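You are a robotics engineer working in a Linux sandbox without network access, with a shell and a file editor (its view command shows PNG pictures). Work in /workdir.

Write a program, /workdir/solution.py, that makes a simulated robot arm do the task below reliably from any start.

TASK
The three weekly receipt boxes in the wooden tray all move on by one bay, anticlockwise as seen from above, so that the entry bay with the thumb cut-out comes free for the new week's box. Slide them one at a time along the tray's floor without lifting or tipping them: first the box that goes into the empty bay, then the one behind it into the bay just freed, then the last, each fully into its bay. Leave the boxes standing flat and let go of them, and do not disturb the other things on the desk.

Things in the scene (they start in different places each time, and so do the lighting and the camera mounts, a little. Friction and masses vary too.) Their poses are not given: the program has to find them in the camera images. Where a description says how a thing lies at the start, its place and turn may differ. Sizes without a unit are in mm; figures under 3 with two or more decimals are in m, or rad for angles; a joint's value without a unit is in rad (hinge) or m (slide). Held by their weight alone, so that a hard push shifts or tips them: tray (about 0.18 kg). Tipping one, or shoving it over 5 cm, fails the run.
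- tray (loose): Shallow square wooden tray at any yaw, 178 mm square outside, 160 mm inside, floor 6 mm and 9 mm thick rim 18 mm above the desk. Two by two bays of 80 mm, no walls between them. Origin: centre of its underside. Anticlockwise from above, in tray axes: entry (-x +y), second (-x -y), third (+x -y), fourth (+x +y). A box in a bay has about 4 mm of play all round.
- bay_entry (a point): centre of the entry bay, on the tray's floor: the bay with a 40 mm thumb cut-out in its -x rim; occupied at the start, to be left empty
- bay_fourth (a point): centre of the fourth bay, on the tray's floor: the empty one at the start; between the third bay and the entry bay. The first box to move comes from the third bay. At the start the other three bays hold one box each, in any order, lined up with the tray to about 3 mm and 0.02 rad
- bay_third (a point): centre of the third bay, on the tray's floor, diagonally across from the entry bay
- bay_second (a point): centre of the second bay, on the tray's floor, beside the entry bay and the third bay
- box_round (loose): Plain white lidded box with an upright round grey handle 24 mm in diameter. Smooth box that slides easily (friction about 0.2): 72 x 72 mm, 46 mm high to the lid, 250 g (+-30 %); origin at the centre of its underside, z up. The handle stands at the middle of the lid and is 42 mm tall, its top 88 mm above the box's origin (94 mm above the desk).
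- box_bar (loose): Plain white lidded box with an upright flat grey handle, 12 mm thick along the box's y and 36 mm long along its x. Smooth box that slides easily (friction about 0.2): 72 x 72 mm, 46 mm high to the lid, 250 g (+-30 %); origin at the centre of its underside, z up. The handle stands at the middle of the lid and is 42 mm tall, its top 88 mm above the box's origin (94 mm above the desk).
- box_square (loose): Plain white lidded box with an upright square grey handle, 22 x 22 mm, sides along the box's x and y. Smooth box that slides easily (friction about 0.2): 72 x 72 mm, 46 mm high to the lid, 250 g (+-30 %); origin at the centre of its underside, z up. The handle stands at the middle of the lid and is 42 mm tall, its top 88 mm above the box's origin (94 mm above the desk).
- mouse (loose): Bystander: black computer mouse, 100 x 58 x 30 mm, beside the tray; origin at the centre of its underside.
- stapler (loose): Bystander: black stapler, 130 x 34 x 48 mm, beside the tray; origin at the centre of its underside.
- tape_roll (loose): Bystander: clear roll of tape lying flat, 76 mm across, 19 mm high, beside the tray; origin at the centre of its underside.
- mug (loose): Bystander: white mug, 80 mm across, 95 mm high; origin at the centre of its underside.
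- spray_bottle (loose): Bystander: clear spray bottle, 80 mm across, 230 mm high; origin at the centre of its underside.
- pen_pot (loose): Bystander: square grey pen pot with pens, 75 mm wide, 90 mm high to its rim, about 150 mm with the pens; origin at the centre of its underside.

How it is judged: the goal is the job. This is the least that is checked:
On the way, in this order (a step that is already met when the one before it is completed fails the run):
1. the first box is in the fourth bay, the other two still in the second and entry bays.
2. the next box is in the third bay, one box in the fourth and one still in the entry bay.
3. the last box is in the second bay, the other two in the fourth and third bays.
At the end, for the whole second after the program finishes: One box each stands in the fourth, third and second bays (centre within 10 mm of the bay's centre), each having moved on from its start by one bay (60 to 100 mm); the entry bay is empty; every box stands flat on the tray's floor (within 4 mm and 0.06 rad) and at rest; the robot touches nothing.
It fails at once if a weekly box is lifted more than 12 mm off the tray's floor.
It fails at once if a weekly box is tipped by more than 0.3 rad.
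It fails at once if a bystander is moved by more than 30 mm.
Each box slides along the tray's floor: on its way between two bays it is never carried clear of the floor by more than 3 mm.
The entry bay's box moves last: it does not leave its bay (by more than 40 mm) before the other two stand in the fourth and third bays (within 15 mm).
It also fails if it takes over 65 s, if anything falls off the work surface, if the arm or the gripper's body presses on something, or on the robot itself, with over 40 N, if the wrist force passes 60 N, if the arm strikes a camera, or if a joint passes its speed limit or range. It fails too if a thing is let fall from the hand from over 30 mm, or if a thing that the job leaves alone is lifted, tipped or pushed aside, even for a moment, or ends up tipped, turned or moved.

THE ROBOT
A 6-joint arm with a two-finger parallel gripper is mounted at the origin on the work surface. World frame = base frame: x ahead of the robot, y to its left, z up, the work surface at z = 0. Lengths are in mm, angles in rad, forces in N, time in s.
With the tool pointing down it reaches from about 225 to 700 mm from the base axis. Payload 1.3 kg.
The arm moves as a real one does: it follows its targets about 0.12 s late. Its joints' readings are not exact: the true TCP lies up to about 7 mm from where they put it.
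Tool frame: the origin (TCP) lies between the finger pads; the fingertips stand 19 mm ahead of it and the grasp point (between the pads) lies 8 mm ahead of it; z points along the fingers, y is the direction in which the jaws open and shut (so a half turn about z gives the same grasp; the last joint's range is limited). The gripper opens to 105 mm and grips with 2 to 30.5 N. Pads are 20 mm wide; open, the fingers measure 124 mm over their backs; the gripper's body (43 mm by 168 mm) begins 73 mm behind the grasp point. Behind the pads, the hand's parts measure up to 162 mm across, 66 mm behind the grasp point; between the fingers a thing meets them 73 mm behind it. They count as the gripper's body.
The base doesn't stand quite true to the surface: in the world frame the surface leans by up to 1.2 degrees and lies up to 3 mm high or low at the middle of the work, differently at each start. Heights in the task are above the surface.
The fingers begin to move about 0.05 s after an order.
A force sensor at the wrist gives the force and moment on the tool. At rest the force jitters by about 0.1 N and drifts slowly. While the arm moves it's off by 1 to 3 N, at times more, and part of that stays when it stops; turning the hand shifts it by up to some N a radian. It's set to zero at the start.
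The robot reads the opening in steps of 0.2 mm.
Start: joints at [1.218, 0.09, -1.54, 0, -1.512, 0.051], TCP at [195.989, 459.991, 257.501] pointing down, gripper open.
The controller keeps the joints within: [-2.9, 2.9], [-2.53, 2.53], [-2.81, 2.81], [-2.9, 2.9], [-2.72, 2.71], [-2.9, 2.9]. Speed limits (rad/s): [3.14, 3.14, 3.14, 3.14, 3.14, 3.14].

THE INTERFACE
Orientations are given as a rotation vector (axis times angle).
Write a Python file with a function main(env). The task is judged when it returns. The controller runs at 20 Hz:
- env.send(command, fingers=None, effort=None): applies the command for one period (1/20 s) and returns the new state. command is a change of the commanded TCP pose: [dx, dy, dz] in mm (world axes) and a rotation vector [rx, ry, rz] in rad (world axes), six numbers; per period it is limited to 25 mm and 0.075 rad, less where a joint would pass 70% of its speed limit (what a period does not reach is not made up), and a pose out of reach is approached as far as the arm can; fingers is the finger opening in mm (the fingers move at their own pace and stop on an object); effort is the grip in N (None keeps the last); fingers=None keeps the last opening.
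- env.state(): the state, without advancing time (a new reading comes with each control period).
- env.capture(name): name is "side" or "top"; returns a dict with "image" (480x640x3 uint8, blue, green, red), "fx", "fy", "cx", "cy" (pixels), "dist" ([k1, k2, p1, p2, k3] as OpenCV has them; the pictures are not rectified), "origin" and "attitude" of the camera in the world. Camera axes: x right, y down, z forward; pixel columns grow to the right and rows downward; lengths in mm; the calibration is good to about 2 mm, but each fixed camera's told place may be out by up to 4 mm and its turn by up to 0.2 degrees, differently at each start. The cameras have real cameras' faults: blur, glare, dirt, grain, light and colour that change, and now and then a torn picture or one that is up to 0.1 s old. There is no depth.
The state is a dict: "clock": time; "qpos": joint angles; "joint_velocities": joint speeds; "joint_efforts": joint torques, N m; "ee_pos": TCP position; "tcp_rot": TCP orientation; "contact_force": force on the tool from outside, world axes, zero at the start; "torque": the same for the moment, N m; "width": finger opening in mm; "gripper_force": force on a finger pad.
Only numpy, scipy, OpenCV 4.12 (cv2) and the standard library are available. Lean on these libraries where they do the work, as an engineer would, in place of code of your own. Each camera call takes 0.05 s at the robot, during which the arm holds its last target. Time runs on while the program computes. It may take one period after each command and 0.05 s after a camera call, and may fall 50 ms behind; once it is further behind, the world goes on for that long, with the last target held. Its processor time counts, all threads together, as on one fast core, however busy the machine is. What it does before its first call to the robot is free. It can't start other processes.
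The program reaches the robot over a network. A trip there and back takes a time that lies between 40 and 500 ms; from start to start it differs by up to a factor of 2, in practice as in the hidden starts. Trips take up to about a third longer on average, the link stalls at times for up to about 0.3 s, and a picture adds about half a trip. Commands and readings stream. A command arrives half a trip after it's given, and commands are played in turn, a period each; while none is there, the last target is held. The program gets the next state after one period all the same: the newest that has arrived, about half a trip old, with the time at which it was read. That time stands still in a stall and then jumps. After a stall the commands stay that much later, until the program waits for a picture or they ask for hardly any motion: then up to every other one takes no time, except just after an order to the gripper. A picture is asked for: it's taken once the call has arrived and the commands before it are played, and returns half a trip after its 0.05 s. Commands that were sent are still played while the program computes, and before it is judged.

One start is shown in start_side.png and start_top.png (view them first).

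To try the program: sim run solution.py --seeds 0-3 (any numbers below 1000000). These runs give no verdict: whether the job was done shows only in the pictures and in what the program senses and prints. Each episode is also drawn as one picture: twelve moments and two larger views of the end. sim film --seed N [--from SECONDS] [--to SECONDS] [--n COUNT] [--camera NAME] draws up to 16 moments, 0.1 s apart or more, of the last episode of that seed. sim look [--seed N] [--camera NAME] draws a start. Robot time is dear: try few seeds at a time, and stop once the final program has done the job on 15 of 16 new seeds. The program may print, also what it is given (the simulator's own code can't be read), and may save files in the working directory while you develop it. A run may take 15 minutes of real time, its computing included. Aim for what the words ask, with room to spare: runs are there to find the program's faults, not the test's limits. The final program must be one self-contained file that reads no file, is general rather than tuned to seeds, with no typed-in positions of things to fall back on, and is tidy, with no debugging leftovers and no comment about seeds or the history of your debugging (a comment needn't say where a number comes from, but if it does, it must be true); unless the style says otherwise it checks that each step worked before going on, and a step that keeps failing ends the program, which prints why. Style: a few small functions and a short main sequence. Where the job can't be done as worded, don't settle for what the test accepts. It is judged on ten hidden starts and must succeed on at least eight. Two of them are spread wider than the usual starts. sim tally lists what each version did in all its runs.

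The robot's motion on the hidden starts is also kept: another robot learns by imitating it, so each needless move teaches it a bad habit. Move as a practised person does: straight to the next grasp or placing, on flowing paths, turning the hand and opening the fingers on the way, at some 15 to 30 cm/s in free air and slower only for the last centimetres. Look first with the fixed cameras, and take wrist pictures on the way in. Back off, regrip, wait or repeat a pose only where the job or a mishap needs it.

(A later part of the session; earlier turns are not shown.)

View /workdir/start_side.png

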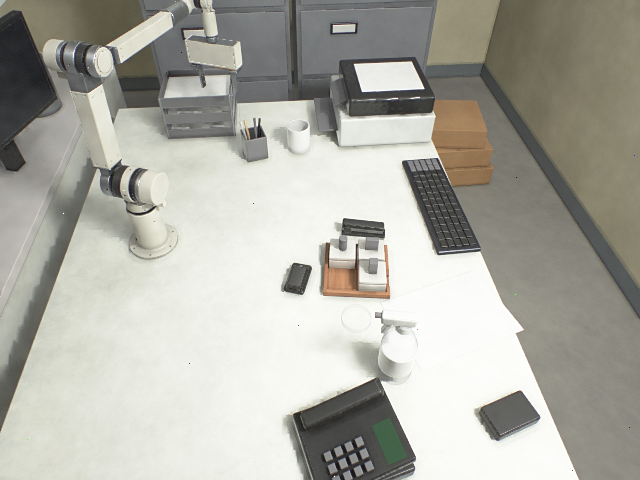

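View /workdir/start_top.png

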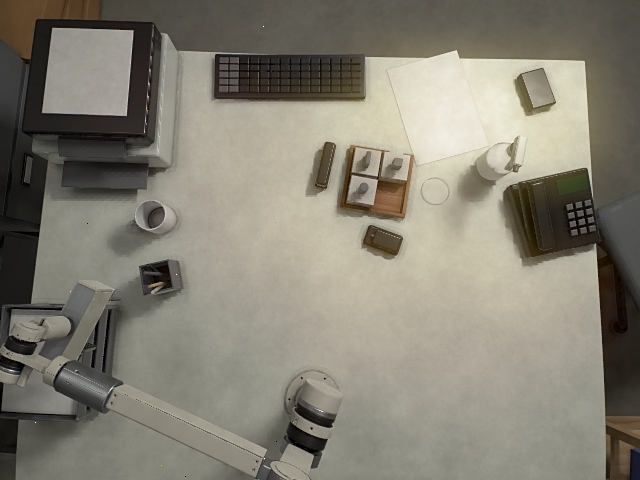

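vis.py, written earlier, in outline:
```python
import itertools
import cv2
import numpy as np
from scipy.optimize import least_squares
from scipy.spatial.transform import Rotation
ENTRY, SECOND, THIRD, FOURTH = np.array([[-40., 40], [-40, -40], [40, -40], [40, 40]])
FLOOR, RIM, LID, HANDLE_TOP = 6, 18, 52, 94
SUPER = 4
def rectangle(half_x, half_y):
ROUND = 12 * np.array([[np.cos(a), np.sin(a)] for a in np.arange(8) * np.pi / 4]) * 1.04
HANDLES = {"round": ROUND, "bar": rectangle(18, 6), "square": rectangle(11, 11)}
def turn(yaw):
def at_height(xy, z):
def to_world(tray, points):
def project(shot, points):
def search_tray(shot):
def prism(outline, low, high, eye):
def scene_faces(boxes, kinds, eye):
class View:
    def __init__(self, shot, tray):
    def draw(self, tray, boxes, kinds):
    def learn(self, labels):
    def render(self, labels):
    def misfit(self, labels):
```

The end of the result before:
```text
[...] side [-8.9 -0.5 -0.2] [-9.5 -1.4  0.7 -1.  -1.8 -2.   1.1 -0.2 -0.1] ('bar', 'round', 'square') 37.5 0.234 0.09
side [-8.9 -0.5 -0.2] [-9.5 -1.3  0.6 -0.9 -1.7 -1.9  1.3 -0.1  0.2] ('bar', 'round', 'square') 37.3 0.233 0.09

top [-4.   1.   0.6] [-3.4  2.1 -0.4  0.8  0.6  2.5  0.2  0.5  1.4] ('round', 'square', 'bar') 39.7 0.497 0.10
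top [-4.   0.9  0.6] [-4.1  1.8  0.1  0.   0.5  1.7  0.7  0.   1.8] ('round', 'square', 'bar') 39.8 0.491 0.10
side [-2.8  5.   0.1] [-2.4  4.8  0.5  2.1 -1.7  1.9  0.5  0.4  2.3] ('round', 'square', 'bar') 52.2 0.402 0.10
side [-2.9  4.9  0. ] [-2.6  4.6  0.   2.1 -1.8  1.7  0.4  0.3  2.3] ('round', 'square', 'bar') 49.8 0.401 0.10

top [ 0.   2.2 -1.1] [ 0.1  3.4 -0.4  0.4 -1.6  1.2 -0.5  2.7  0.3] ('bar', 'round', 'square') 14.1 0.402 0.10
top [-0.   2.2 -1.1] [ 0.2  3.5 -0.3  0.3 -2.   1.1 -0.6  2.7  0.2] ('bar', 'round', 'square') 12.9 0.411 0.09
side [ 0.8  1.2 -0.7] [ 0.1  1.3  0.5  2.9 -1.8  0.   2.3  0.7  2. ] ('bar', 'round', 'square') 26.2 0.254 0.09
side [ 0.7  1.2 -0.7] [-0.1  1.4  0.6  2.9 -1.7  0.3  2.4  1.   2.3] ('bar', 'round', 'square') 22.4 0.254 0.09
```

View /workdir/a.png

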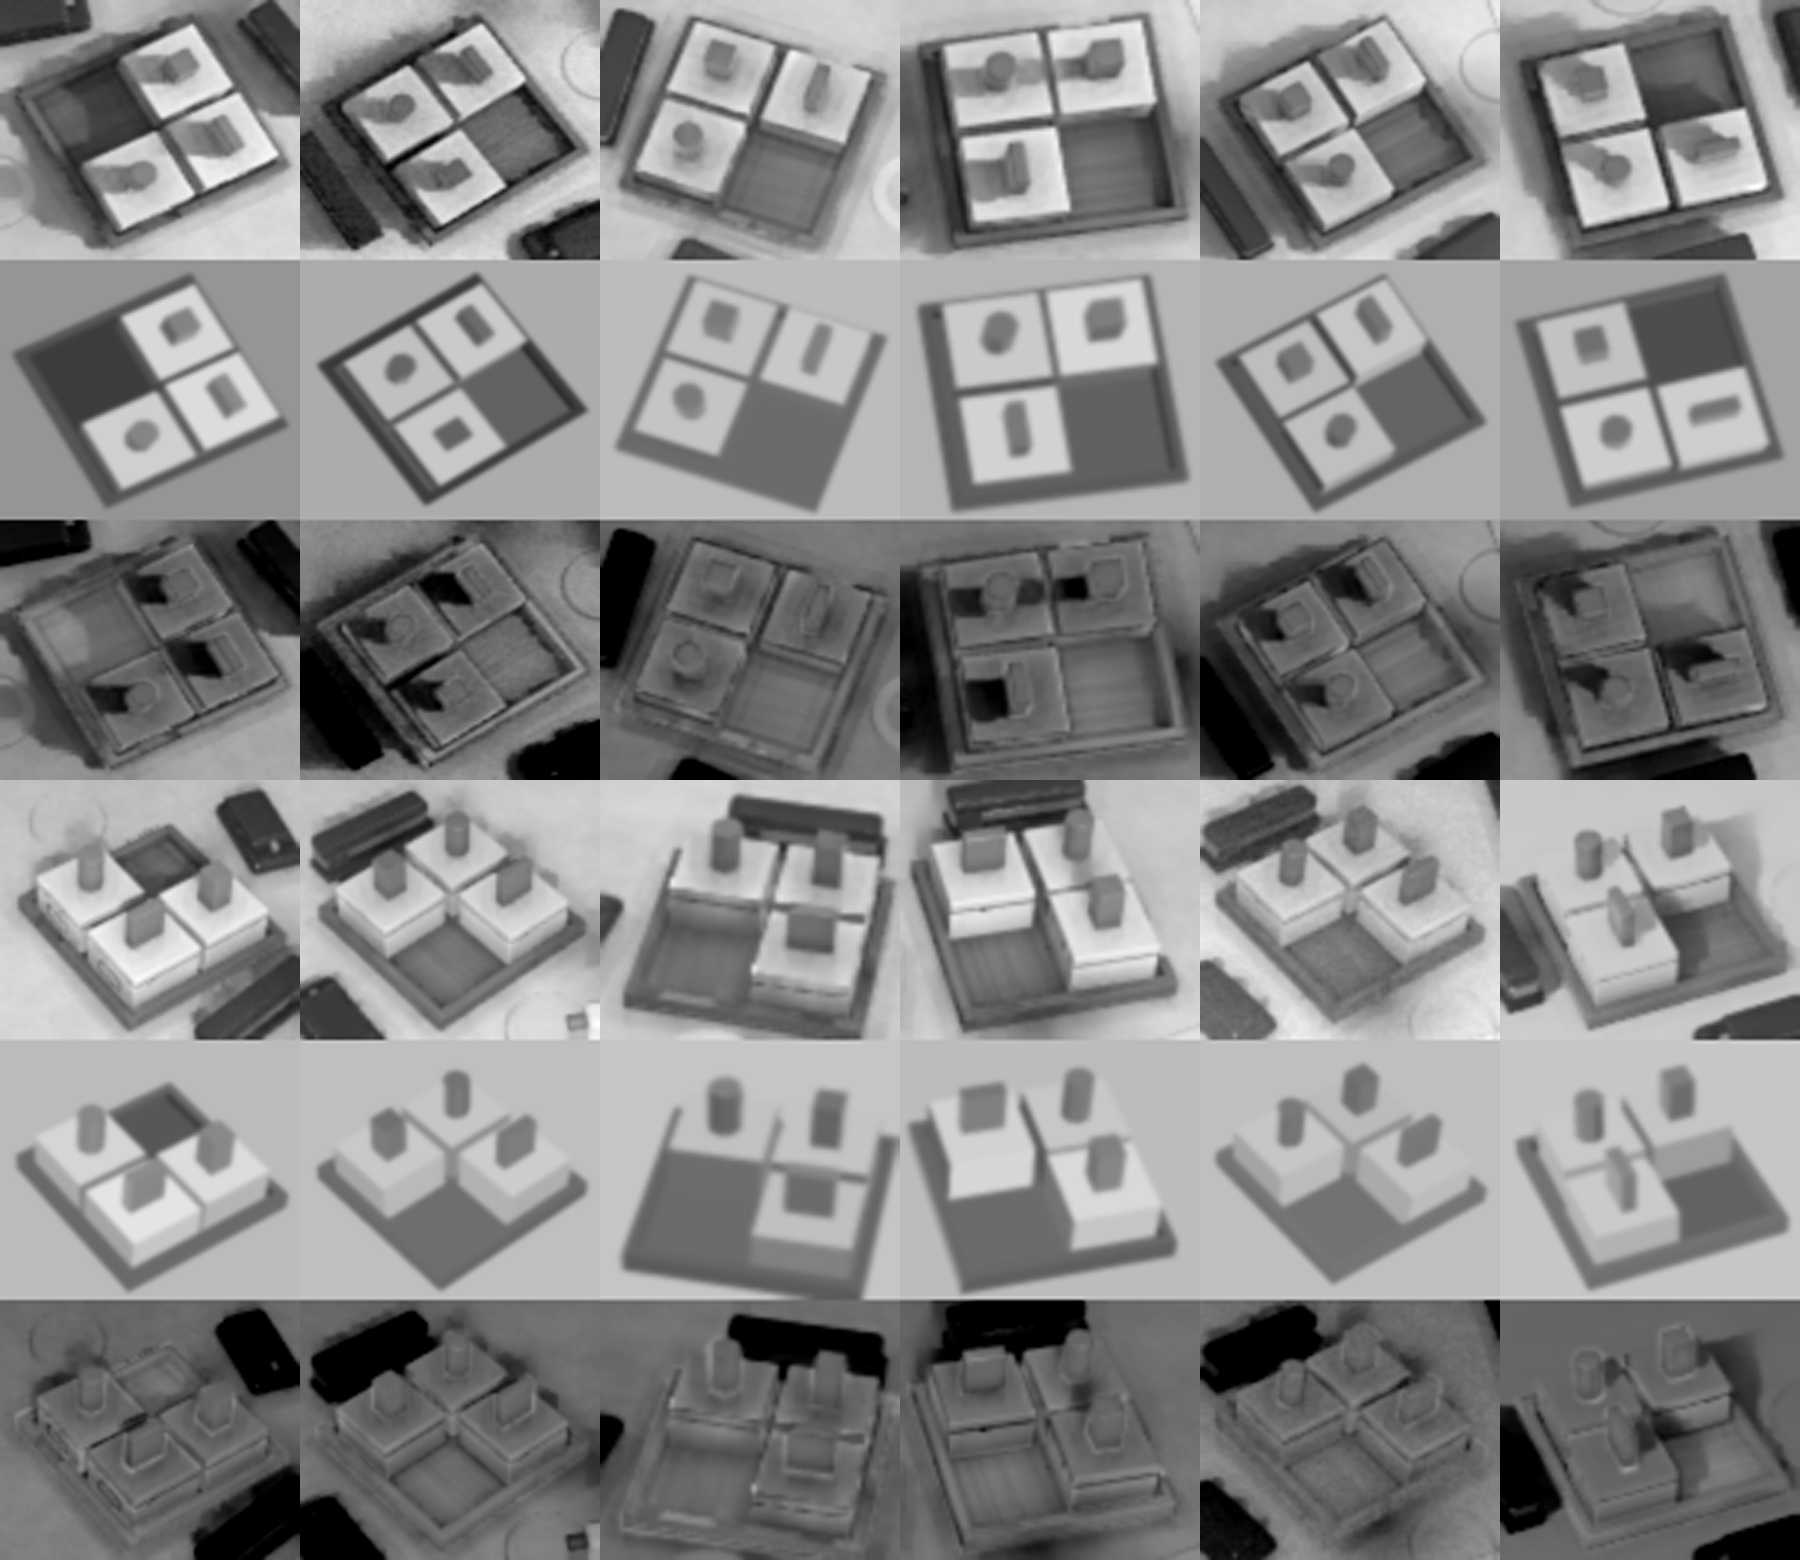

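```bash
cd /workdir; cat > t2.py <<'E'
import pickle,glob,time
from vis import *
np.set_printoptions(precision=1,suppress=True,linewidth=200)
D=[pickle.load(open(f,'rb')) for f in sorted(glob.glob('data/g*.pkl'))]
for d in D: print(d['top'][0]['origin'])
T0=[search_tray(d['top'][0])[1] for d in D]
for hp,cw,sg in [(0,1,.8),(0,2,.8),(2,1,.7),(2,2,.7),(2,3,.7),(1.2,2,.7),(1.2,3,.7),(3,2,.7)]:
  def misfit(self,l):
    fine = cv2.LUT(cv2.merge([l, l]), self.palette)
    r=cv2.GaussianBlur(cv2.resize(fine, self.pixels.shape[1::-1], interpolation=cv2.INTER_AREA), (0, 0), sg)-self.target
    if hp: r[...,0]-=cv2.GaussianBlur(r[...,0],(0,0),hp)
    r[...,1]*=cw
    return r.ravel()
  View.misfit=misfit
  E=[];Y=[];O=[]
  for d,tray0 in zip(D,T0):
    ys=[]
    for n in ('top','side'):
        v=View(d[n][0],tray0);B=np.array([THIRD,SECOND,ENTRY]);kinds=['square']*3
        T=lambda x:tray0+[x[0],x[1],0,x[2]/100]
        x,H,c=refine(v,lambda x:v.draw(T(x),B,kinds),[0,0,0],8)
        cs=[]
        for p in itertools.permutations(HANDLES):
            l=v.draw(T(x),B,p);v.learn(l);cs.append((np.sum(np.log1p((v.misfit(l)/.15)**2)),p))
        cs.sort();kinds=cs[0][1]
        y,H,c=refine(v,lambda x:v.draw(T(x),B+x[3:].reshape(3,2),kinds),np.r_[x,np.zeros(6)],5)
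        ys.append(y)
    E.append(ys[0][3:]-ys[1][3:]);Y.append(ys[0][:3]-ys[1][:3]);O.append([y[3:] for y in ys])
  print(hp,cw,'rms %.2f max %.1f'%(np.std(E),np.abs(E).max()),np.sqrt(np.mean(np.square(O),axis=(0,2)))*10,np.array(Y).T.ravel())
E
python3 t2.py
```

```text
[ 259.5   10.4 1346.2]
[ 268.3   16.4 1350.2]
[ 285.7   18.7 1351.5]
[ 278.9   -7.4 1328.2]
[ 280.     9.2 1358. ]
[ 272.8    6.7 1338.9]
0 1 rms 1.58 max 4.8 [21.6 19.3] [ 1.1  2.3 -5.2  5.8 -0.8  0.3  5.4  2.3 15.6  2.3 -2.4  2.3 -1.4 -1.8 -0.1 -1.  -0.5 -0.9]
0 2 rms 1.63 max 4.9 [14.  16.7] [-0.8  1.9 -5.9  4.2 -2.5 -1.2  3.2  0.4 15.1  0.2 -4.9  0.2 -1.1 -1.2  0.3 -0.3  0.5 -0.1]
2 1 rms 1.84 max 4.4 [12.1 17. ] [-1.2  1.5 -5.2  4.6 -2.7 -0.8  2.3 -1.6 13.5  0.5 -5.5 -0.7 -0.4 -1.4  0.4 -0.3  0.3 -0.8]
2 2 rms 2.04 max 6.4 [14.4 15.3] [-1.1  0.9 -5.9  4.4 -2.9 -1.   2.3 -2.6 14.1 -0.5 -5.5 -1.8 -0.2 -1.2  0.5 -0.1  0.4 -0.5]
2 3 rms 2.16 max 7.3 [16.1 15.6] [-1.3  0.5 -6.5  4.  -2.9 -1.4  2.8 -3.2 13.6 -0.9 -5.5 -2.2 -0.6 -0.8  1.  -0.1  0.7 -0.4]
1.2 2 rms 2.16 max 7.4 [16.4 15. ] [-1.4  0.6 -6.4  4.2 -2.9 -1.3  2.8 -2.8 13.6 -0.8 -6.  -2.  -1.  -0.7  0.7 -0.1  0.5 -0.6]
1.2 3 rms 2.34 max 8.8 [17.  16.2] [-1.2  0.3 -6.9  3.8 -3.  -1.8  2.9 -3.5 13.4 -1.2 -5.8 -2.5 -0.7 -1.2  0.6 -0.   0.6 -0.3]
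3 2 rms 1.91 max 5.9 [13.4 15.2] [-1.2  1.2 -5.3  4.4 -2.9 -0.7  2.4 -1.9 14.3 -0.2 -5.7 -1.4 -0.7 -0.7  0.4 -0.2  0.6 -0.4]
```

```bash
cd /workdir; sed -i 's/for hp,cw,sg in .*/for hp,cw,sg in [(0,.5,.8),(2,0,.7),(2,.5,.7),(1.2,0,.7),(1.2,.3,.7),(3,0,.7),(3,.5,.7),(5,.5,.7)]:/' t2.py; python3 t2.py | tail -8
cat vis.py > exp1.py; cat >> exp1.py <<'E'

import pickle,time
def main(env):
    np.set_printoptions(precision=2,suppress=True,linewidth=200)
    log=[];shots=[]
    def snap(tag):
        for n in ('top','side'):
            c=env.capture(n);shots.append((tag,n,c,env.state()))
    snap('start')
    _,tray0=search_tray(shots[0][2])
    v=View(shots[0][2],tray0);B=np.array([THIRD,SECOND,ENTRY])
    T=lambda x:tray0+[x[0],x[1],0,x[2]/100]
    x,H,c=refine(v,lambda x:v.draw(T(x),B,['square']*3),[0,0,0],8);tray=T(x);print(tray)
    s=env.state();P=s['ee_pos'].copy();Rc=Rotation.from_rotvec(s['tcp_rot'])
    def send(p,R,f=None,e=None,tag=''):
        nonlocal P,Rc
        s=env.send(np.r_[p-P,(R*Rc.inv()).as_rotvec()],f,e);P=p;Rc=R;log.append((tag,p,R.as_rotvec(),f,s));return s
    def move(p,R,n,f=None,tag=''):
        p0,R0=P,Rc;w=(R*R0.inv()).as_rotvec()
        for i in range(1,n+1):
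            u=i/n;u=u*u*(3-2*u);s=send(p0+(p-p0)*u,Rotation.from_rotvec(w*u)*R0,f,None,tag)
        return s
    def hold(n,f=None,e=None,tag=''):
        for i in range(n): s=send(P,Rc,f,e,tag)
        return s
    az=np.arctan2(tray[1],tray[0]);psi=az+(tray[3]-az+np.pi/2)%np.pi-np.pi/2
    R=Rotation.from_euler('xz',[np.pi,psi])
    W=lambda xy,z:to_world(tray,np.r_[xy,z])
    move(W(THIRD,200),R,55,64,'go');move(W(THIRD,130),R,12,None,'go');hold(6);snap('hover')
    move(W(THIRD+[0,6],86),R,14,None,'down');hold(8,tag='settle');snap('open')
    for w in np.arange(62,0,-2): s=hold(1,w,4,'close')
    hold(4,tag='held');snap('grip')
    move(W(FOURTH-[0,8],85),R,20,None,'slide');hold(6,tag='end');snap('slid')
    hold(10,64,None,'release');move(W(FOURTH-[0,8],130),R,10,None,'up');move(W(SECOND,130),R,14);move(W(SECOND,86),R,12);hold(6);snap('open2')
    hold(16,0,4,'fast');snap('grip2');hold(8,64);move(W(SECOND,140),R,12);hold(4);snap('end')
    for t,p,r,f,s in log:
        if t!='go': print(t,'%.2f'%s['clock'],s['ee_pos']-p,Rotation.from_rotvec([0,0,-tray[3]]).apply(s['contact_force']),'%.1f %.2f'%(s['width'],s['gripper_force']),s['torque']*1000)
    pickle.dump((tray,log,shots),open('data/e%d.pkl'%shots[0][2]['origin'][0],'wb'))
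E
sim run exp1.py --seeds 4
```

```text
0 0.5 rms 2.75 max 7.6 [35.  21.5] [ 1.4  1.8 -4.8  7.3  0.4  1.5  6.8  4.7 16.1  4.3 -0.2  4.   0.5 -0.9 -0.6 -1.9 -1.5 -1.3]
2 0 rms 1.95 max 4.1 [10.7 19.5] [-0.7  1.3 -4.5  5.  -2.2 -2.7  1.5 -0.3 13.1  2.1 -4.7  0.9 -0.1 -1.4  0.2 -0.8 -0.5 -0. ]
2 0.5 rms 1.68 max 3.7 [ 9.5 16.9] [-1.1  1.3 -4.4  5.2 -2.4 -0.4  2.1 -1.4 13.7  1.4 -4.9  0.4 -0.7 -1.   0.2 -0.4 -0.1 -0.9]
1.2 0 rms 2.00 max 3.8 [11.3 20.2] [-0.9  0.7 -5.3 -6.1 -2.5 -2.1  2.  -1.1 12.   0.3 -4.8  0.9 -0.4 -1.3  0.3 -0.5  0.1 -1.6]
1.2 0.3 rms 1.88 max 3.8 [10.9 17.6] [-0.7  0.7 -5.4  5.1 -2.7 -1.5  2.  -1.5 12.3  1.5 -4.8  0.6 -0.4 -1.1  0.7 -0.3  0.1 -1.3]
3 0 rms 1.82 max 4.6 [13.6 20.9] [-0.6  2.  -3.9  5.3 -1.3 -0.8  1.3  0.4 13.9  2.3 -4.   1.5  0.  -1.6 -0.4 -0.9 -0.3  0.7]
3 0.5 rms 1.76 max 3.9 [ 9.8 17.3] [-1.   1.9 -4.   5.2 -1.7  0.5  1.5 -0.4 14.5  1.5 -4.5  0.4 -0.2 -1.7  0.  -0.6 -0.2 -0.8]
5 0.5 rms 1.97 max 3.9 [14.  18.9] [-0.6  1.9 -4.1  5.7 -1.7  1.7  1.7  0.4 14.3  1.9 -4.2  1.1 -0.8 -1.8 -0.2 -1.   0.1 -0.9]
seed 4: ran (16.61 s, 0.17 s of it while the program computed)
  peaks (forces smoothed over 0.04 s; joint_speed as a share of its limit): {'wrist_N': 4.49, 'joint_speed': 0.27}
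  printed:
    [639.96 -99.03   0.     3.68]
     3.80 [ 0.22 -0.11 11.85] [-0.34 -0.15 -0.11] 64.0 0.00 [ 11.61 -11.84  -1.59]
     3.85 [-0.06 -0.09  6.2 ] [-0.45 -0.45 -0.38] 64.0 0.00 [13.07 -9.83  0.18]
     3.90 [-0.29 -0.06  2.52] [-0.35 -0.68 -1.28] 64.0 0.00 [ 22.86 -16.42   4.96]
     3.94 [-0.3  -0.06  1.03] [-0.24 -0.35 -0.3 ] 64.0 0.00 [12.58  0.09 10.59]
     3.97 [-0.21 -0.07  0.67] [-0.27 -0.3  -0.19] 64.0 0.00 [12.31 -5.54 -8.81]
     3.97 [-0.21 -0.07  0.67] [-0.27 -0.3  -0.19] 64.0 0.00 [12.31 -5.54 -8.81]
    down 4.56 [-0.01 -0.02  0.9 ] [-0.55 -0.36  0.05] 64.0 0.00 [22.12  0.18 -6.48]
    down 4.61 [-0.15  0.19  2.69] [-0.54 -0.22  0.21] 64.0 0.00 [ 11.61 -13.27  -8.68]
    down 4.66 [-0.31  0.51  5.42] [-0.78 -0.18  0.13] 64.0 0.00 [ 14.75 -10.67   5.93]
    down 4.71 [-0.4   0.91  8.82] [-0.6  -0.35  0.3 ] 64.0 0.00 [19.33 -5.35 -1.79]
    down 4.76 [-0.39  1.35 12.16] [-0.57  0.02  0.84] 64.0 0.00 [ 8.73 -8.45 11.95]
    down 4.80 [-0.46  1.83 15.16] [-0.42  0.11  0.8 ] 64.0 0.00 [ 17.71 -18.74  -1.96]
    down 4.86 [-0.56  2.08 16.48] [-1.04 -0.39  0.99] 64.0 0.00 [ 12.03 -16.73 -10.03]
    down 4.91 [-0.74  2.2  17.33] [-0.86 -0.21  0.01] 64.0 0.00 [ 15.39 -15.51   0.6 ]
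    down 4.96 [-0.93  2.2  17.4 ] [-0.06 -0.39  0.31] 64.0 0.00 [  2.42 -13.19   9.  ]
    down 5.01 [-1.05  2.1  16.78] [-0.49 -0.73 -0.25] 64.0 0.00 [ 10.21 -11.95   2.73]
    down 5.06 [-1.1   1.92 15.49] [-0.58 -0.95 -0.35] 64.0 0.00 [15.09 -5.43  5.49]
    down 5.11 [-1.08  1.7  13.54] [-0.32 -0.68 -0.61] 64.0 0.00 [22.28 -5.79  0.84]
    down 5.16 [-0.99  1.37 10.93] [-0.79 -0.42 -0.27] 64.0 0.00 [  6.99 -17.78   4.12]
    down 5.21 [-0.83  0.96  7.66] [-0.89 -0.11 -0.17] 64.0 0.00 [ 15.17 -14.07   8.08]
    settle 5.25 [-0.69  0.62  4.89] [-0.58 -0.18 -0.23] 64.0 0.00 [0.79 4.32 0.34]
    settle 5.30 [-0.56  0.31  2.33] [-0.73 -0.46 -0.07] 64.0 0.00 [ 10.34 -19.6    0.84]
    settle 5.36 [-0.44  0.09  0.59] [-0.43 -0.78 -0.39] 64.0 0.00 [ 11.73  -8.01 -10.18]
    settle 5.40 [-0.33  0.02  0.13] [-0.64 -0.71 -0.15] 64.0 0.00 [21.57 -2.37 -1.69]
    settle 5.46 [-0.12 -0.02  0.1 ] [-0.72 -0.52  0.24] 64.0 0.00 [ 19.86 -13.51  -2.43]
    settle 5.51 [-0.08 -0.02  0.08] [-0.73 -0.57  0.29] 64.0 0.00 [ 17.69 -17.58   2.24]
    settle 5.56 [-0.04 -0.03  0.09] [-0.74 -0.67  0.12] 64.0 0.00 [ 14.54 -13.32   3.77]
    settle 5.61 [-0.04 -0.03  0.09] [-0.73 -0.58  0.19] 64.0 0.00 [15.9  -5.19  2.93]
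    close 5.98 [-0.04 -0.03  0.08] [-0.67 -0.65  0.21] 64.0 0.00 [12.59 -9.15 -2.63]
    close 6.03 [-0.04 -0.03  0.09] [-0.58 -0.65  0.13] 64.0 0.00 [23.76 -4.97 -5.03]
    close 6.08 [-0.03 -0.03  0.09] [-0.63 -0.56  0.08] 63.2 0.00 [21.88 -9.25 -1.19]
    close 6.12 [-0.04 -0.03  0.08] [-0.64 -0.58  0.01] 61.8 0.00 [20.55 -7.57 -3.9 ]
    close 6.17 [-0.04 -0.03  0.08] [-0.64 -0.67  0.08] 60.0 0.00 [28.28  0.08 -3.97]
    close 6.23 [-0.04 -0.03  0.08] [-0.61 -0.56  0.06] 57.8 0.00 [ 27.5  -12.6   -1.67]
    close 6.28 [-0.04 -0.03  0.08] [-0.41 -0.62  0.15] 55.8 0.00 [20.57 -3.97 -0.94]
    close 6.33 [-0.04 -0.03  0.09] [-0.54 -0.68  0.12] 53.8 0.00 [ 13.21 -19.87  -5.04]
    close 6.38 [-0.04 -0.03  0.09] [-0.64 -0.49  0.08] 51.8 0.00 [20.49 -3.15 -5.79]
    close 6.43 [-0.04 -0.03  0.09] [-0.52 -0.45  0.09] 49.8 0.00 [ 17.6  -12.79   2.39]
    close 6.48 [-0.03 -0.03  0.09] [-0.56 -0.61  0.02] 47.8 0.00 [ 26.44 -18.24   9.45]
    close 6.53 [-0.04 -0.03  0.08] [-0.5  -0.5   0.12] 45.8 0.00 [ 23.12 -13.48   2.33]
    close 6.58 [-0.04 -0.03  0.08] [-0.49 -0.57  0.11] 43.8 0.00 [ 18.77 -21.38 -12.92]
    close 6.62 [-0.03 -0.03  0.09] [-0.6  -0.62  0.22] 42.1 0.00 [ 19.78 -15.43   5.48]
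    close 6.68 [-0.03 -0.03  0.09] [-0.51 -0.64  0.17] 39.8 0.00 [23.   -6.52 -1.17]
    close 6.73 [-0.04 -0.03  0.09] [-0.71 -0.55  0.05] 37.8 0.00 [ 22.98 -17.99  -7.82]
    close 6.78 [-0.05  0.1   0.05] [-0.79 -1.36  0.24] 35.9 0.31 [136.44  32.87  -4.56]
    close 6.83 [-0.05  0.12  0.04] [-0.86 -1.44  0.37] 33.9 0.31 [144.82  48.24   4.34]
    close 6.88 [-0.05  0.11  0.05] [-1.   -1.09  0.22] 31.9 0.28 [133.36  34.29   3.28]
    close 6.93 [-0.05  0.11  0.05] [-1.06 -1.1   0.31] 29.9 0.28 [122.71  32.58  15.66]
    close 6.98 [-0.05  0.11  0.05] [-0.92 -0.87  0.23] 27.9 0.28 [127.71  23.21   1.91]
    close 7.03 [-0.05  0.11  0.05] [-0.68 -1.18  0.27] 25.9 0.29 [132.84  30.48   8.9 ]
    close 7.08 [-0.05  0.12  0.05] [-0.83 -1.12  0.28] 23.9 0.31 [125.81  29.5    2.51]
    close 7.13 [-0.03  0.05  0.07] [-0.61 -0.13  0.09] 23.4 3.99 [ 31.03 -36.5   13.04]
    close 7.17 [-0.03  0.06  0.07] [-0.69 -0.25  0.1 ] 23.4 3.99 [ 14.74 -27.69  -2.47]
    close 7.23 [-0.03  0.05  0.07] [-0.77 -0.18  0.08] 23.4 3.99 [  8.75 -35.91   7.76]
    close 7.28 [-0.03  0.05  0.07] [-0.72 -0.09 -0.02] 23.4 3.99 [  6.99 -47.59   0.74]
    close 7.33 [-0.03  0.05  0.07] [-0.74 -0.11  0.14] 23.4 3.99 [ 15.74 -25.51   8.33]
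    close 7.38 [-0.03  0.05  0.07] [-0.65 -0.19 -0.04] 23.4 3.99 [  6.36 -34.82   4.55]
    close 7.43 [-0.03  0.05  0.07] [-0.75 -0.19  0.08] 23.4 3.99 [ 12.69 -18.69  -1.48]
    close 7.48 [-0.03  0.05  0.07] [-0.56 -0.11  0.21] 23.4 3.99 [  6.19 -40.91   4.44]
    held 7.53 [-0.03  0.05  0.07] [-0.63 -0.18  0.06] 23.4 3.99 [  5.2  -22.83  -0.99]
    held 7.58 [-0.03  0.06  0.07] [-0.68 -0.23 -0.03] 23.4 3.99 [  5.29 -34.15   6.01]
    held 7.63 [-0.03  0.05  0.07] [-0.58 -0.14 -0.05] 23.4 3.99 [  7.33 -33.78   1.8 ]
    held 7.68 [-0.03  0.05  0.07] [-0.71 -0.07 -0.08] 23.4 3.99 [  3.28 -32.59  -0.9 ]
    slide 8.05 [-0.28  0.46  0.08] [-0.85 -0.12 -0.06] 23.4 3.99 [  6.66 -24.25  -2.33]
    slide 8.10 [-0.98  1.64  0.1 ] [-0.72 -0.17  0.05] 23.4 3.99 [  1.3  -29.97   3.05]
    slide 8.15 [-2.1   3.49  0.13] [-0.68 -0.26  0.04] 23.4 3.99 [  0.55 -31.86   9.18]
    slide 8.20 [-3.59  5.84  0.17] [-1.35 -0.82 -0.06] 23.4 3.98 [142.17 -41.2   -0.84]
    slide 8.25 [-5.32  8.35  0.18] [-1.08 -1.93  2.72] 23.4 3.99 [242.86  70.34  11.8 ]
    slide 8.30 [-6.77 10.64  0.24] [-0.77 -2.18  2.14] 23.4 3.99 [201.75  87.4    5.43]
    slide 8.35 [-7.94 12.51  0.31] [-0.7  -2.03  1.58] 23.4 3.99 [193.58  86.33  12.93]
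    slide 8.39 [-9.04 14.41  0.37] [-0.43 -2.13  1.43] 23.4 3.99 [197.92  64.62   7.62]
    slide 8.45 [-9.28 14.98  0.43] [ 0.11 -1.9   1.4 ] 23.4 3.99 [174.01  80.48  12.06]
    slide 8.49 [-9.98 16.28  0.5 ] [-0.49 -2.25  1.52] 23.4 3.99 [188.81  85.25  11.08]
    slide 8.55 [-9.74 16.05  0.56] [-0.17 -1.49  1.3 ] 23.4 3.99 [170.52  69.07  18.45]
    slide 8.60 [-9.71 16.12  0.62] [-0.11 -1.4   1.31] 23.4 3.99 [184.92  83.55  -0.78]
    slide 8.65 [-9.51 15.89  0.68] [-0.52 -1.2   1.7 ] 23.4 3.99 [176.07  73.94   1.61]
    slide 8.70 [-9.13 15.35  0.72] [-0.58 -1.5   2.02] 23.4 3.99 [172.83  71.16  10.33]
    slide 8.75 [-8.57 14.51  0.76] [-0.28 -1.44  1.69] 23.4 3.99 [177.43  75.22  -0.95]
    slide 8.79 [-8.25 14.03  0.81] [-0.66 -1.69  2.37] 23.4 3.99 [198.51  85.69  16.73]
    slide 8.85 [-6.91 11.89  0.83] [-0.46 -1.93  2.41] 23.4 3.99 [188.67  81.5    8.58]
    slide 8.90 [-5.8  10.11  0.85] [-1.11 -1.68  3.08] 23.4 3.99 [200.82  76.47  15.25]
    slide 8.95 [-4.5   8.01  0.86] [-1.15 -1.44  3.18] 23.4 3.99 [213.35  65.93   8.65]
    slide 9.00 [-3.02  5.59  0.85] [-0.86 -1.39  2.83] 23.4 3.99 [221.61  56.93  10.64]
    end 9.04 [-1.81  3.64  0.84] [-0.13 -1.42  3.76] 23.4 3.99 [215.05  73.41  16.89]
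    end 9.10 [-0.56  1.59  0.83] [-0.8  -1.32  4.31] 23.4 3.99 [221.8   68.34  10.74]
    end 9.15 [0.06 0.56 0.82] [-1.01 -1.8   4.43] 23.4 3.99 [240.58  62.6    7.48]
    end 9.20 [0.3  0.14 0.82] [-0.64 -2.16  4.49] 23.4 3.99 [257.08  81.62  12.55]
    end 9.25 [0.34 0.09 0.8 ] [-0.69 -2.08  4.57] 23.4 3.99 [257.76  90.99   3.42]
    end 9.30 [0.33 0.09 0.81] [-0.68 -1.98  4.47] 23.4 3.99 [261.46  59.71  14.26]
    release 9.68 [0.33 0.08 0.81] [-1.1  -2.25  4.48] 23.4 3.98 [318.47  49.08   0.87]
    release 9.72 [0.34 0.08 0.82] [-1.06 -2.28  4.33] 23.4 3.98 [331.19  51.91   7.75]
    release 9.78 [-0.04 -0.16  0.15] [-0.11 -0.77 -0.02] 26.1 0.00 [ 9.3  31.85 -3.13]
    release 9.82 [-0.16 -0.38 -0.52] [-0.67  0.14  0.27] 34.4 0.00 [  6.91 -22.66   3.49]
    release 9.88 [-0.3  -0.5  -0.97] [-0.5  -0.38  0.34] 44.6 0.00 [ -2.6  -15.47  -0.58]
    release 9.93 [-0.37 -0.54 -1.16] [-0.63 -0.59  0.19] 55.3 0.00 [20.06 -8.19  4.38]
    release 9.97 [-0.38 -0.57 -1.2 ] [-0.65 -0.41  0.3 ] 61.0 0.00 [ 17.12 -19.39  -6.29]
    release 10.03 [-0.37 -0.58 -1.21] [-0.59 -0.5   0.32] 63.0 0.00 [ 14.59 -24.44   0.27]
    release 10.07 [-0.38 -0.58 -1.21] [-0.66 -0.51  0.13] 63.7 0.00 [ 21.95 -10.78   1.2 ]
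    release 10.12 [-0.38 -0.59 -1.21] [-0.61 -0.52  0.18] 64.0 0.00 [ 14.79 -16.56 -10.09]
    up 10.18 [-0.38 -0.59 -2.47] [-0.61 -0.4   0.21] 64.0 0.00 [14.35 -5.47 -0.71]
    up 10.22 [-0.38 -0.59 -5.89] [-0.64 -0.5   0.17] 64.0 0.00 [  6.58 -23.86  -0.32]
    up 10.28 [ -0.38  -0.59 -10.93] [-0.53 -0.68  0.17] 64.0 0.00 [10.43  2.84  4.25]
    up 10.32 [ -0.71  -0.53 -17.04] [-0.67 -0.32 -0.16] 64.0 0.00 [ 16.75 -13.83   1.55]
    up 10.38 [ -1.75  -0.32 -23.68] [-0.26 -0.46 -0.54] 64.0 0.00 [  9.54 -10.35 -12.83]
    up 10.43 [ -2.81  -0.11 -29.2 ] [-0.16 -0.62 -1.13] 64.0 0.00 [ 7.87  2.48 -9.69]
    up 10.47 [ -3.09  -0.06 -31.23] [-0.19 -0.47 -0.93] 64.0 0.00 [ 12.06 -10.93   0.66]
    up 10.52 [ -2.69  -0.14 -30.81] [-0.29 -0.71 -1.36] 64.0 0.00 [28.85 -1.23 -4.1 ]
    up 10.57 [ -1.7   -0.33 -24.95] [-0.33 -0.15 -0.48] 64.0 0.00 [ 14.85 -19.55  -2.23]
    up 10.62 [ -0.85  -0.5  -18.11] [ 0.04  0.15 -0.18] 64.0 0.00 [ 13.33 -20.26   6.85]
     10.68 [ -0.66  -2.13 -10.89] [-0.42 -0.57  0.87] 64.0 0.00 [ 18.65 -23.61   3.05]
     10.72 [-1.49 -6.41 -5.24] [ 0.07 -0.46 -0.12] 64.0 0.00 [16.5  -5.83 -0.32]
     10.78 [ -3.22 -12.92  -1.59] [-0.17  0.09  0.18] 64.0 0.00 [ 3.92 -7.6   1.23]
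     10.82 [ -5.7  -21.02   0.02] [-0.08  0.27  0.17] 64.0 0.00 [-23.4   -6.23   4.29]
     10.88 [ -8.35 -28.79   0.34] [ 0.05 -0.13 -0.19] 64.0 0.00 [-32.3   11.17   8.35]
     10.92 [-10.73 -35.92   0.69] [ 0.08  0.11 -0.69] 64.0 0.00 [-35.7    6.59  -0.83]
     10.97 [-11.79 -39.38   1.81] [-0.71 -0.07  0.1 ] 64.0 0.00 [-26.02  -3.31   2.16]
     11.02 [-12.76 -43.34   3.05] [-0.3  -0.07  0.84] 64.0 0.00 [-24.86  -8.87  -2.29]
     11.07 [-12.13 -42.35   4.07] [-0.58 -1.    0.75] 64.0 0.00 [ -8.89 -14.73  -4.39]
     11.12 [-12.3  -43.03   4.22] [ 0.28 -0.48  0.7 ] 64.0 0.00 [-0.72  1.84 -0.58]
     11.18 [-10.99 -38.44   4.16] [-0.28  0.19  0.28] 64.0 0.00 [ -1.2  -12.85  -1.25]
     11.22 [ -9.7  -33.98   4.09] [-0.37 -0.64  0.56] 64.0 0.00 [ 21.37 -14.01   8.08]
     11.28 [ -7.88 -27.8    4.05] [-0.29 -0.63  0.51] 64.0 0.00 [ 36.25 -11.64 -11.09]
     11.32 [ -5.5  -19.89   3.98] [-0.5  -0.56 -0.74] 64.0 0.00 [ 41.7  -20.24   7.15]
     11.38 [ -3.12 -11.86   4.48] [-0.38 -1.71 -0.07] 64.0 0.00 [56.84 -6.61  0.43]
     11.42 [-1.61 -6.58  6.36] [-0.76 -0.89 -0.1 ] 64.0 0.00 [ 49.91 -26.89  -7.67]
     11.47 [-0.33 -1.92  9.13] [-1.53 -0.82 -0.18] 64.0 0.00 [ 56.23 -27.61   8.  ]
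     11.53 [ 0.04 -0.29 12.72] [-0.65 -0.48 -0.39] 64.0 0.00 [ 32.44 -18.21   2.01]
     11.57 [ 0.08  0.04 16.53] [-0.19 -0.57 -0.57] 64.0 0.00 [29.54 19.25 -4.5 ]
     11.62 [ 1.25 -0.   20.52] [-0.64 -0.21  0.09] 64.0 0.00 [ 25.1  -26.51   6.02]
     11.68 [ 2.04 -0.03 23.19] [-1.05  0.01  0.5 ] 64.0 0.00 [ 19.05 -17.03   3.78]
     11.72 [ 2.1  -0.04 24.62] [-1.26 -0.49  0.41] 64.0 0.00 [  8.55 -36.45  -1.91]
     11.78 [ 1.64 -0.02 22.48] [-0.76 -0.37 -0.08] 64.0 0.00 [ 12.87 -11.21   1.39]
     11.82 [ 1.11 -0.01 19.89] [-0.39 -0.45  0.31] 64.0 0.00 [ 22.56 -12.1    3.37]
     11.88 [ 0.62  0.01 16.22] [ 0.51 -0.33  0.63] 64.0 0.00 [9.19 0.94 9.02]
     11.93 [ 0.24  0.02 11.58] [ 0.1  -0.24  0.56] 64.0 0.00 [ 0.19 -9.34  4.02]
     11.97 [-0.04  0.02  6.93] [-1.26 -0.05 -0.16] 64.0 0.00 [ 30.27  -8.93 -10.51]
     12.03 [-0.24  0.03  3.37] [-0.57 -0.16 -0.01] 64.0 0.00 [ 12.61 -12.45   1.4 ]
     12.07 [-0.35  0.04  1.16] [-0.68 -0.29 -0.21] 64.0 0.00 [ 13.62 -16.1    6.52]
     12.12 [-0.29  0.05  0.24] [-0.64 -0.5  -0.3 ] 64.0 0.00 [ 11.96 -22.03 -11.55]
     12.18 [-0.08  0.06  0.17] [-0.75 -0.6   0.1 ] 64.0 0.00 [ 11.54 -21.52   1.39]
     12.22 [0.02 0.07 0.15] [-0.77 -0.51 -0.2 ] 64.0 0.00 [ 16.42 -17.    -0.29]
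    fast 12.62 [0.1  0.07 0.17] [-0.93 -0.55  0.12] 64.0 0.00 [19.93 -8.91 -9.68]
    fast 12.67 [0.11 0.06 0.17] [-0.89 -0.57  0.11] 64.0 0.00 [ 24.63 -16.69 -11.49]
    fast 12.72 [0.1  0.06 0.16] [-0.74 -0.61  0.11] 62.2 0.00 [ 21.36 -22.65   0.96]
    fast 12.77 [0.1  0.07 0.17] [-0.83 -0.52  0.16] 54.8 0.00 [ 20.62 -16.32  -0.02]
    fast 12.82 [0.1  0.06 0.17] [-0.93 -0.53  0.18] 44.8 0.00 [ 13.69 -14.86   8.39]
    fast 12.87 [0.1  0.06 0.17] [-0.81 -0.4   0.14] 33.9 0.00 [ 21.09 -23.27  -8.63]
    fast 12.92 [0.03 0.22 0.18] [ 1.39 -5.4   2.75] 22.7 1.38 [508.43 564.1  -13.73]
    fast 12.97 [0.25 0.2  0.13] [-0.49 -0.19  1.09] 21.9 4.00 [-1.81 18.35  7.28]
    fast 13.02 [0.25 0.2  0.13] [-0.74 -0.5   0.81] 21.9 4.00 [ 64.05 -14.99  -0.61]
    fast 13.07 [0.25 0.2  0.13] [-0.57 -0.12  0.68] 21.9 4.00 [43.07 -7.61  2.08]
    fast 13.12 [0.25 0.19 0.13] [-0.66 -0.23  0.85] 21.9 4.00 [ 56.01 -17.92  -7.78]
    fast 13.17 [0.25 0.2  0.14] [-0.58 -0.38  0.74] 21.9 4.00 [ 45.09 -12.28   7.57]
    fast 13.22 [0.25 0.19 0.13] [-0.67 -0.29  0.71] 21.9 4.00 [ 46.4  -18.82   4.16]
    fast 13.27 [0.25 0.2  0.13] [-0.55 -0.34  0.91] 21.9 4.00 [ 49.86 -28.08   7.32]
    fast 13.32 [0.25 0.2  0.13] [-0.77 -0.39  0.94] 21.9 4.00 [ 45.8  -13.69   7.74]
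    fast 13.37 [0.25 0.19 0.13] [-0.7  -0.41  0.75] 21.9 4.00 [ 37.88 -24.88   7.47]
     13.75 [0.24 0.2  0.13] [-0.99 -0.04  1.04] 21.9 4.00 [ 49.68 -75.45   1.08]
     13.80 [0.25 0.19 0.13] [-1.08 -0.2   1.19] 21.9 4.00 [ 54.09 -80.45  -8.19]
     13.84 [0.16 0.2  0.02] [-0.82 -0.31  0.43] 23.7 0.00 [ 17.55 -14.22  -3.91]
     13.90 [-0.07  0.21 -0.24] [-0.65 -0.68  0.26] 32.9 0.00 [15.91 -4.12 -6.  ]
     13.95 [-0.17  0.21 -0.35] [-0.68 -0.55  0.31] 43.1 0.00 [21.94 -7.64  7.91]
     14.00 [-0.19  0.21 -0.38] [-0.75 -0.48  0.31] 54.0 0.00 [ 21.19 -18.51  -0.15]
     14.05 [-0.19  0.21 -0.37] [-0.74 -0.34  0.23] 60.5 0.00 [11.7  -8.59 -0.65]
     14.10 [-0.19  0.21 -0.38] [-0.64 -0.44  0.27] 62.7 0.00 [ 16.48 -20.36 -11.11]
     14.15 [-0.19  0.21 -1.43] [-0.71 -0.38  0.31] 63.5 0.00 [ 20.26 -13.52  -3.95]
     14.20 [-0.19  0.21 -4.37] [-0.53 -0.27  0.35] 63.7 0.00 [ 12.76 -16.31   5.73]
     14.25 [-0.19  0.21 -8.81] [-0.8  -0.38  0.24] 64.0 0.00 [ 13.14 -24.14   7.04]
     14.30 [ -0.29   0.21 -14.37] [-0.89 -0.34  0.04] 64.0 0.00 [ 14.38 -35.73  -7.46]
     14.34 [ -1.13   0.24 -20.68] [-0.24 -0.34 -0.17] 64.0 0.00 [ 21.05 -27.47  -5.77]
     14.40 [ -2.84   0.29 -26.44] [-0.6   0.04 -1.04] 64.0 0.00 [19.99 -5.41  5.56]
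     14.45 [ -3.29   0.3  -29.34] [-0.12  0.32 -0.29] 64.0 0.00 [ 4.82 -8.44 -4.78]
     14.50 [ -2.81   0.29 -29.33] [-0.02  0.03  0.53] 64.0 0.00 [ 20.67 -11.09  -6.62]
     14.55 [ -1.94   0.27 -27.15] [-0.73 -0.27  0.29] 64.0 0.00 [ 13.6  -28.8    2.51]
     14.60 [ -1.09   0.24 -23.5 ] [-0.12  0.13  0.13] 64.0 0.00 [  9.11 -28.77   2.14]
     14.64 [ -0.53   0.22 -19.96] [-0.36 -0.45  0.1 ] 64.0 0.00 [14.49 -5.34  8.82]
     14.70 [ -0.     0.2  -12.94] [ 0.06 -0.84 -0.13] 64.0 0.00 [  7.1  -19.39  -6.81]
     14.75 [ 0.28  0.2  -7.28] [-0.57  0.06  0.18] 64.0 0.00 [ 14.17 -10.8   -1.01]
     14.80 [ 0.47  0.2  -3.09] [-0.37  0.26  0.88] 64.0 0.00 [  9.43 -10.86  10.52]
     14.85 [ 0.53  0.19 -0.62] [-0.35 -0.23  0.32] 64.0 0.00 [ 24.84 -13.84  -4.06]
     14.90 [0.41 0.2  0.29] [-0.65 -0.32 -0.12] 64.0 0.00 [ 10.13 -12.43   0.67]
seed 4 drawn, picture: /workdir/pics/film_7_4.png
1 run
```

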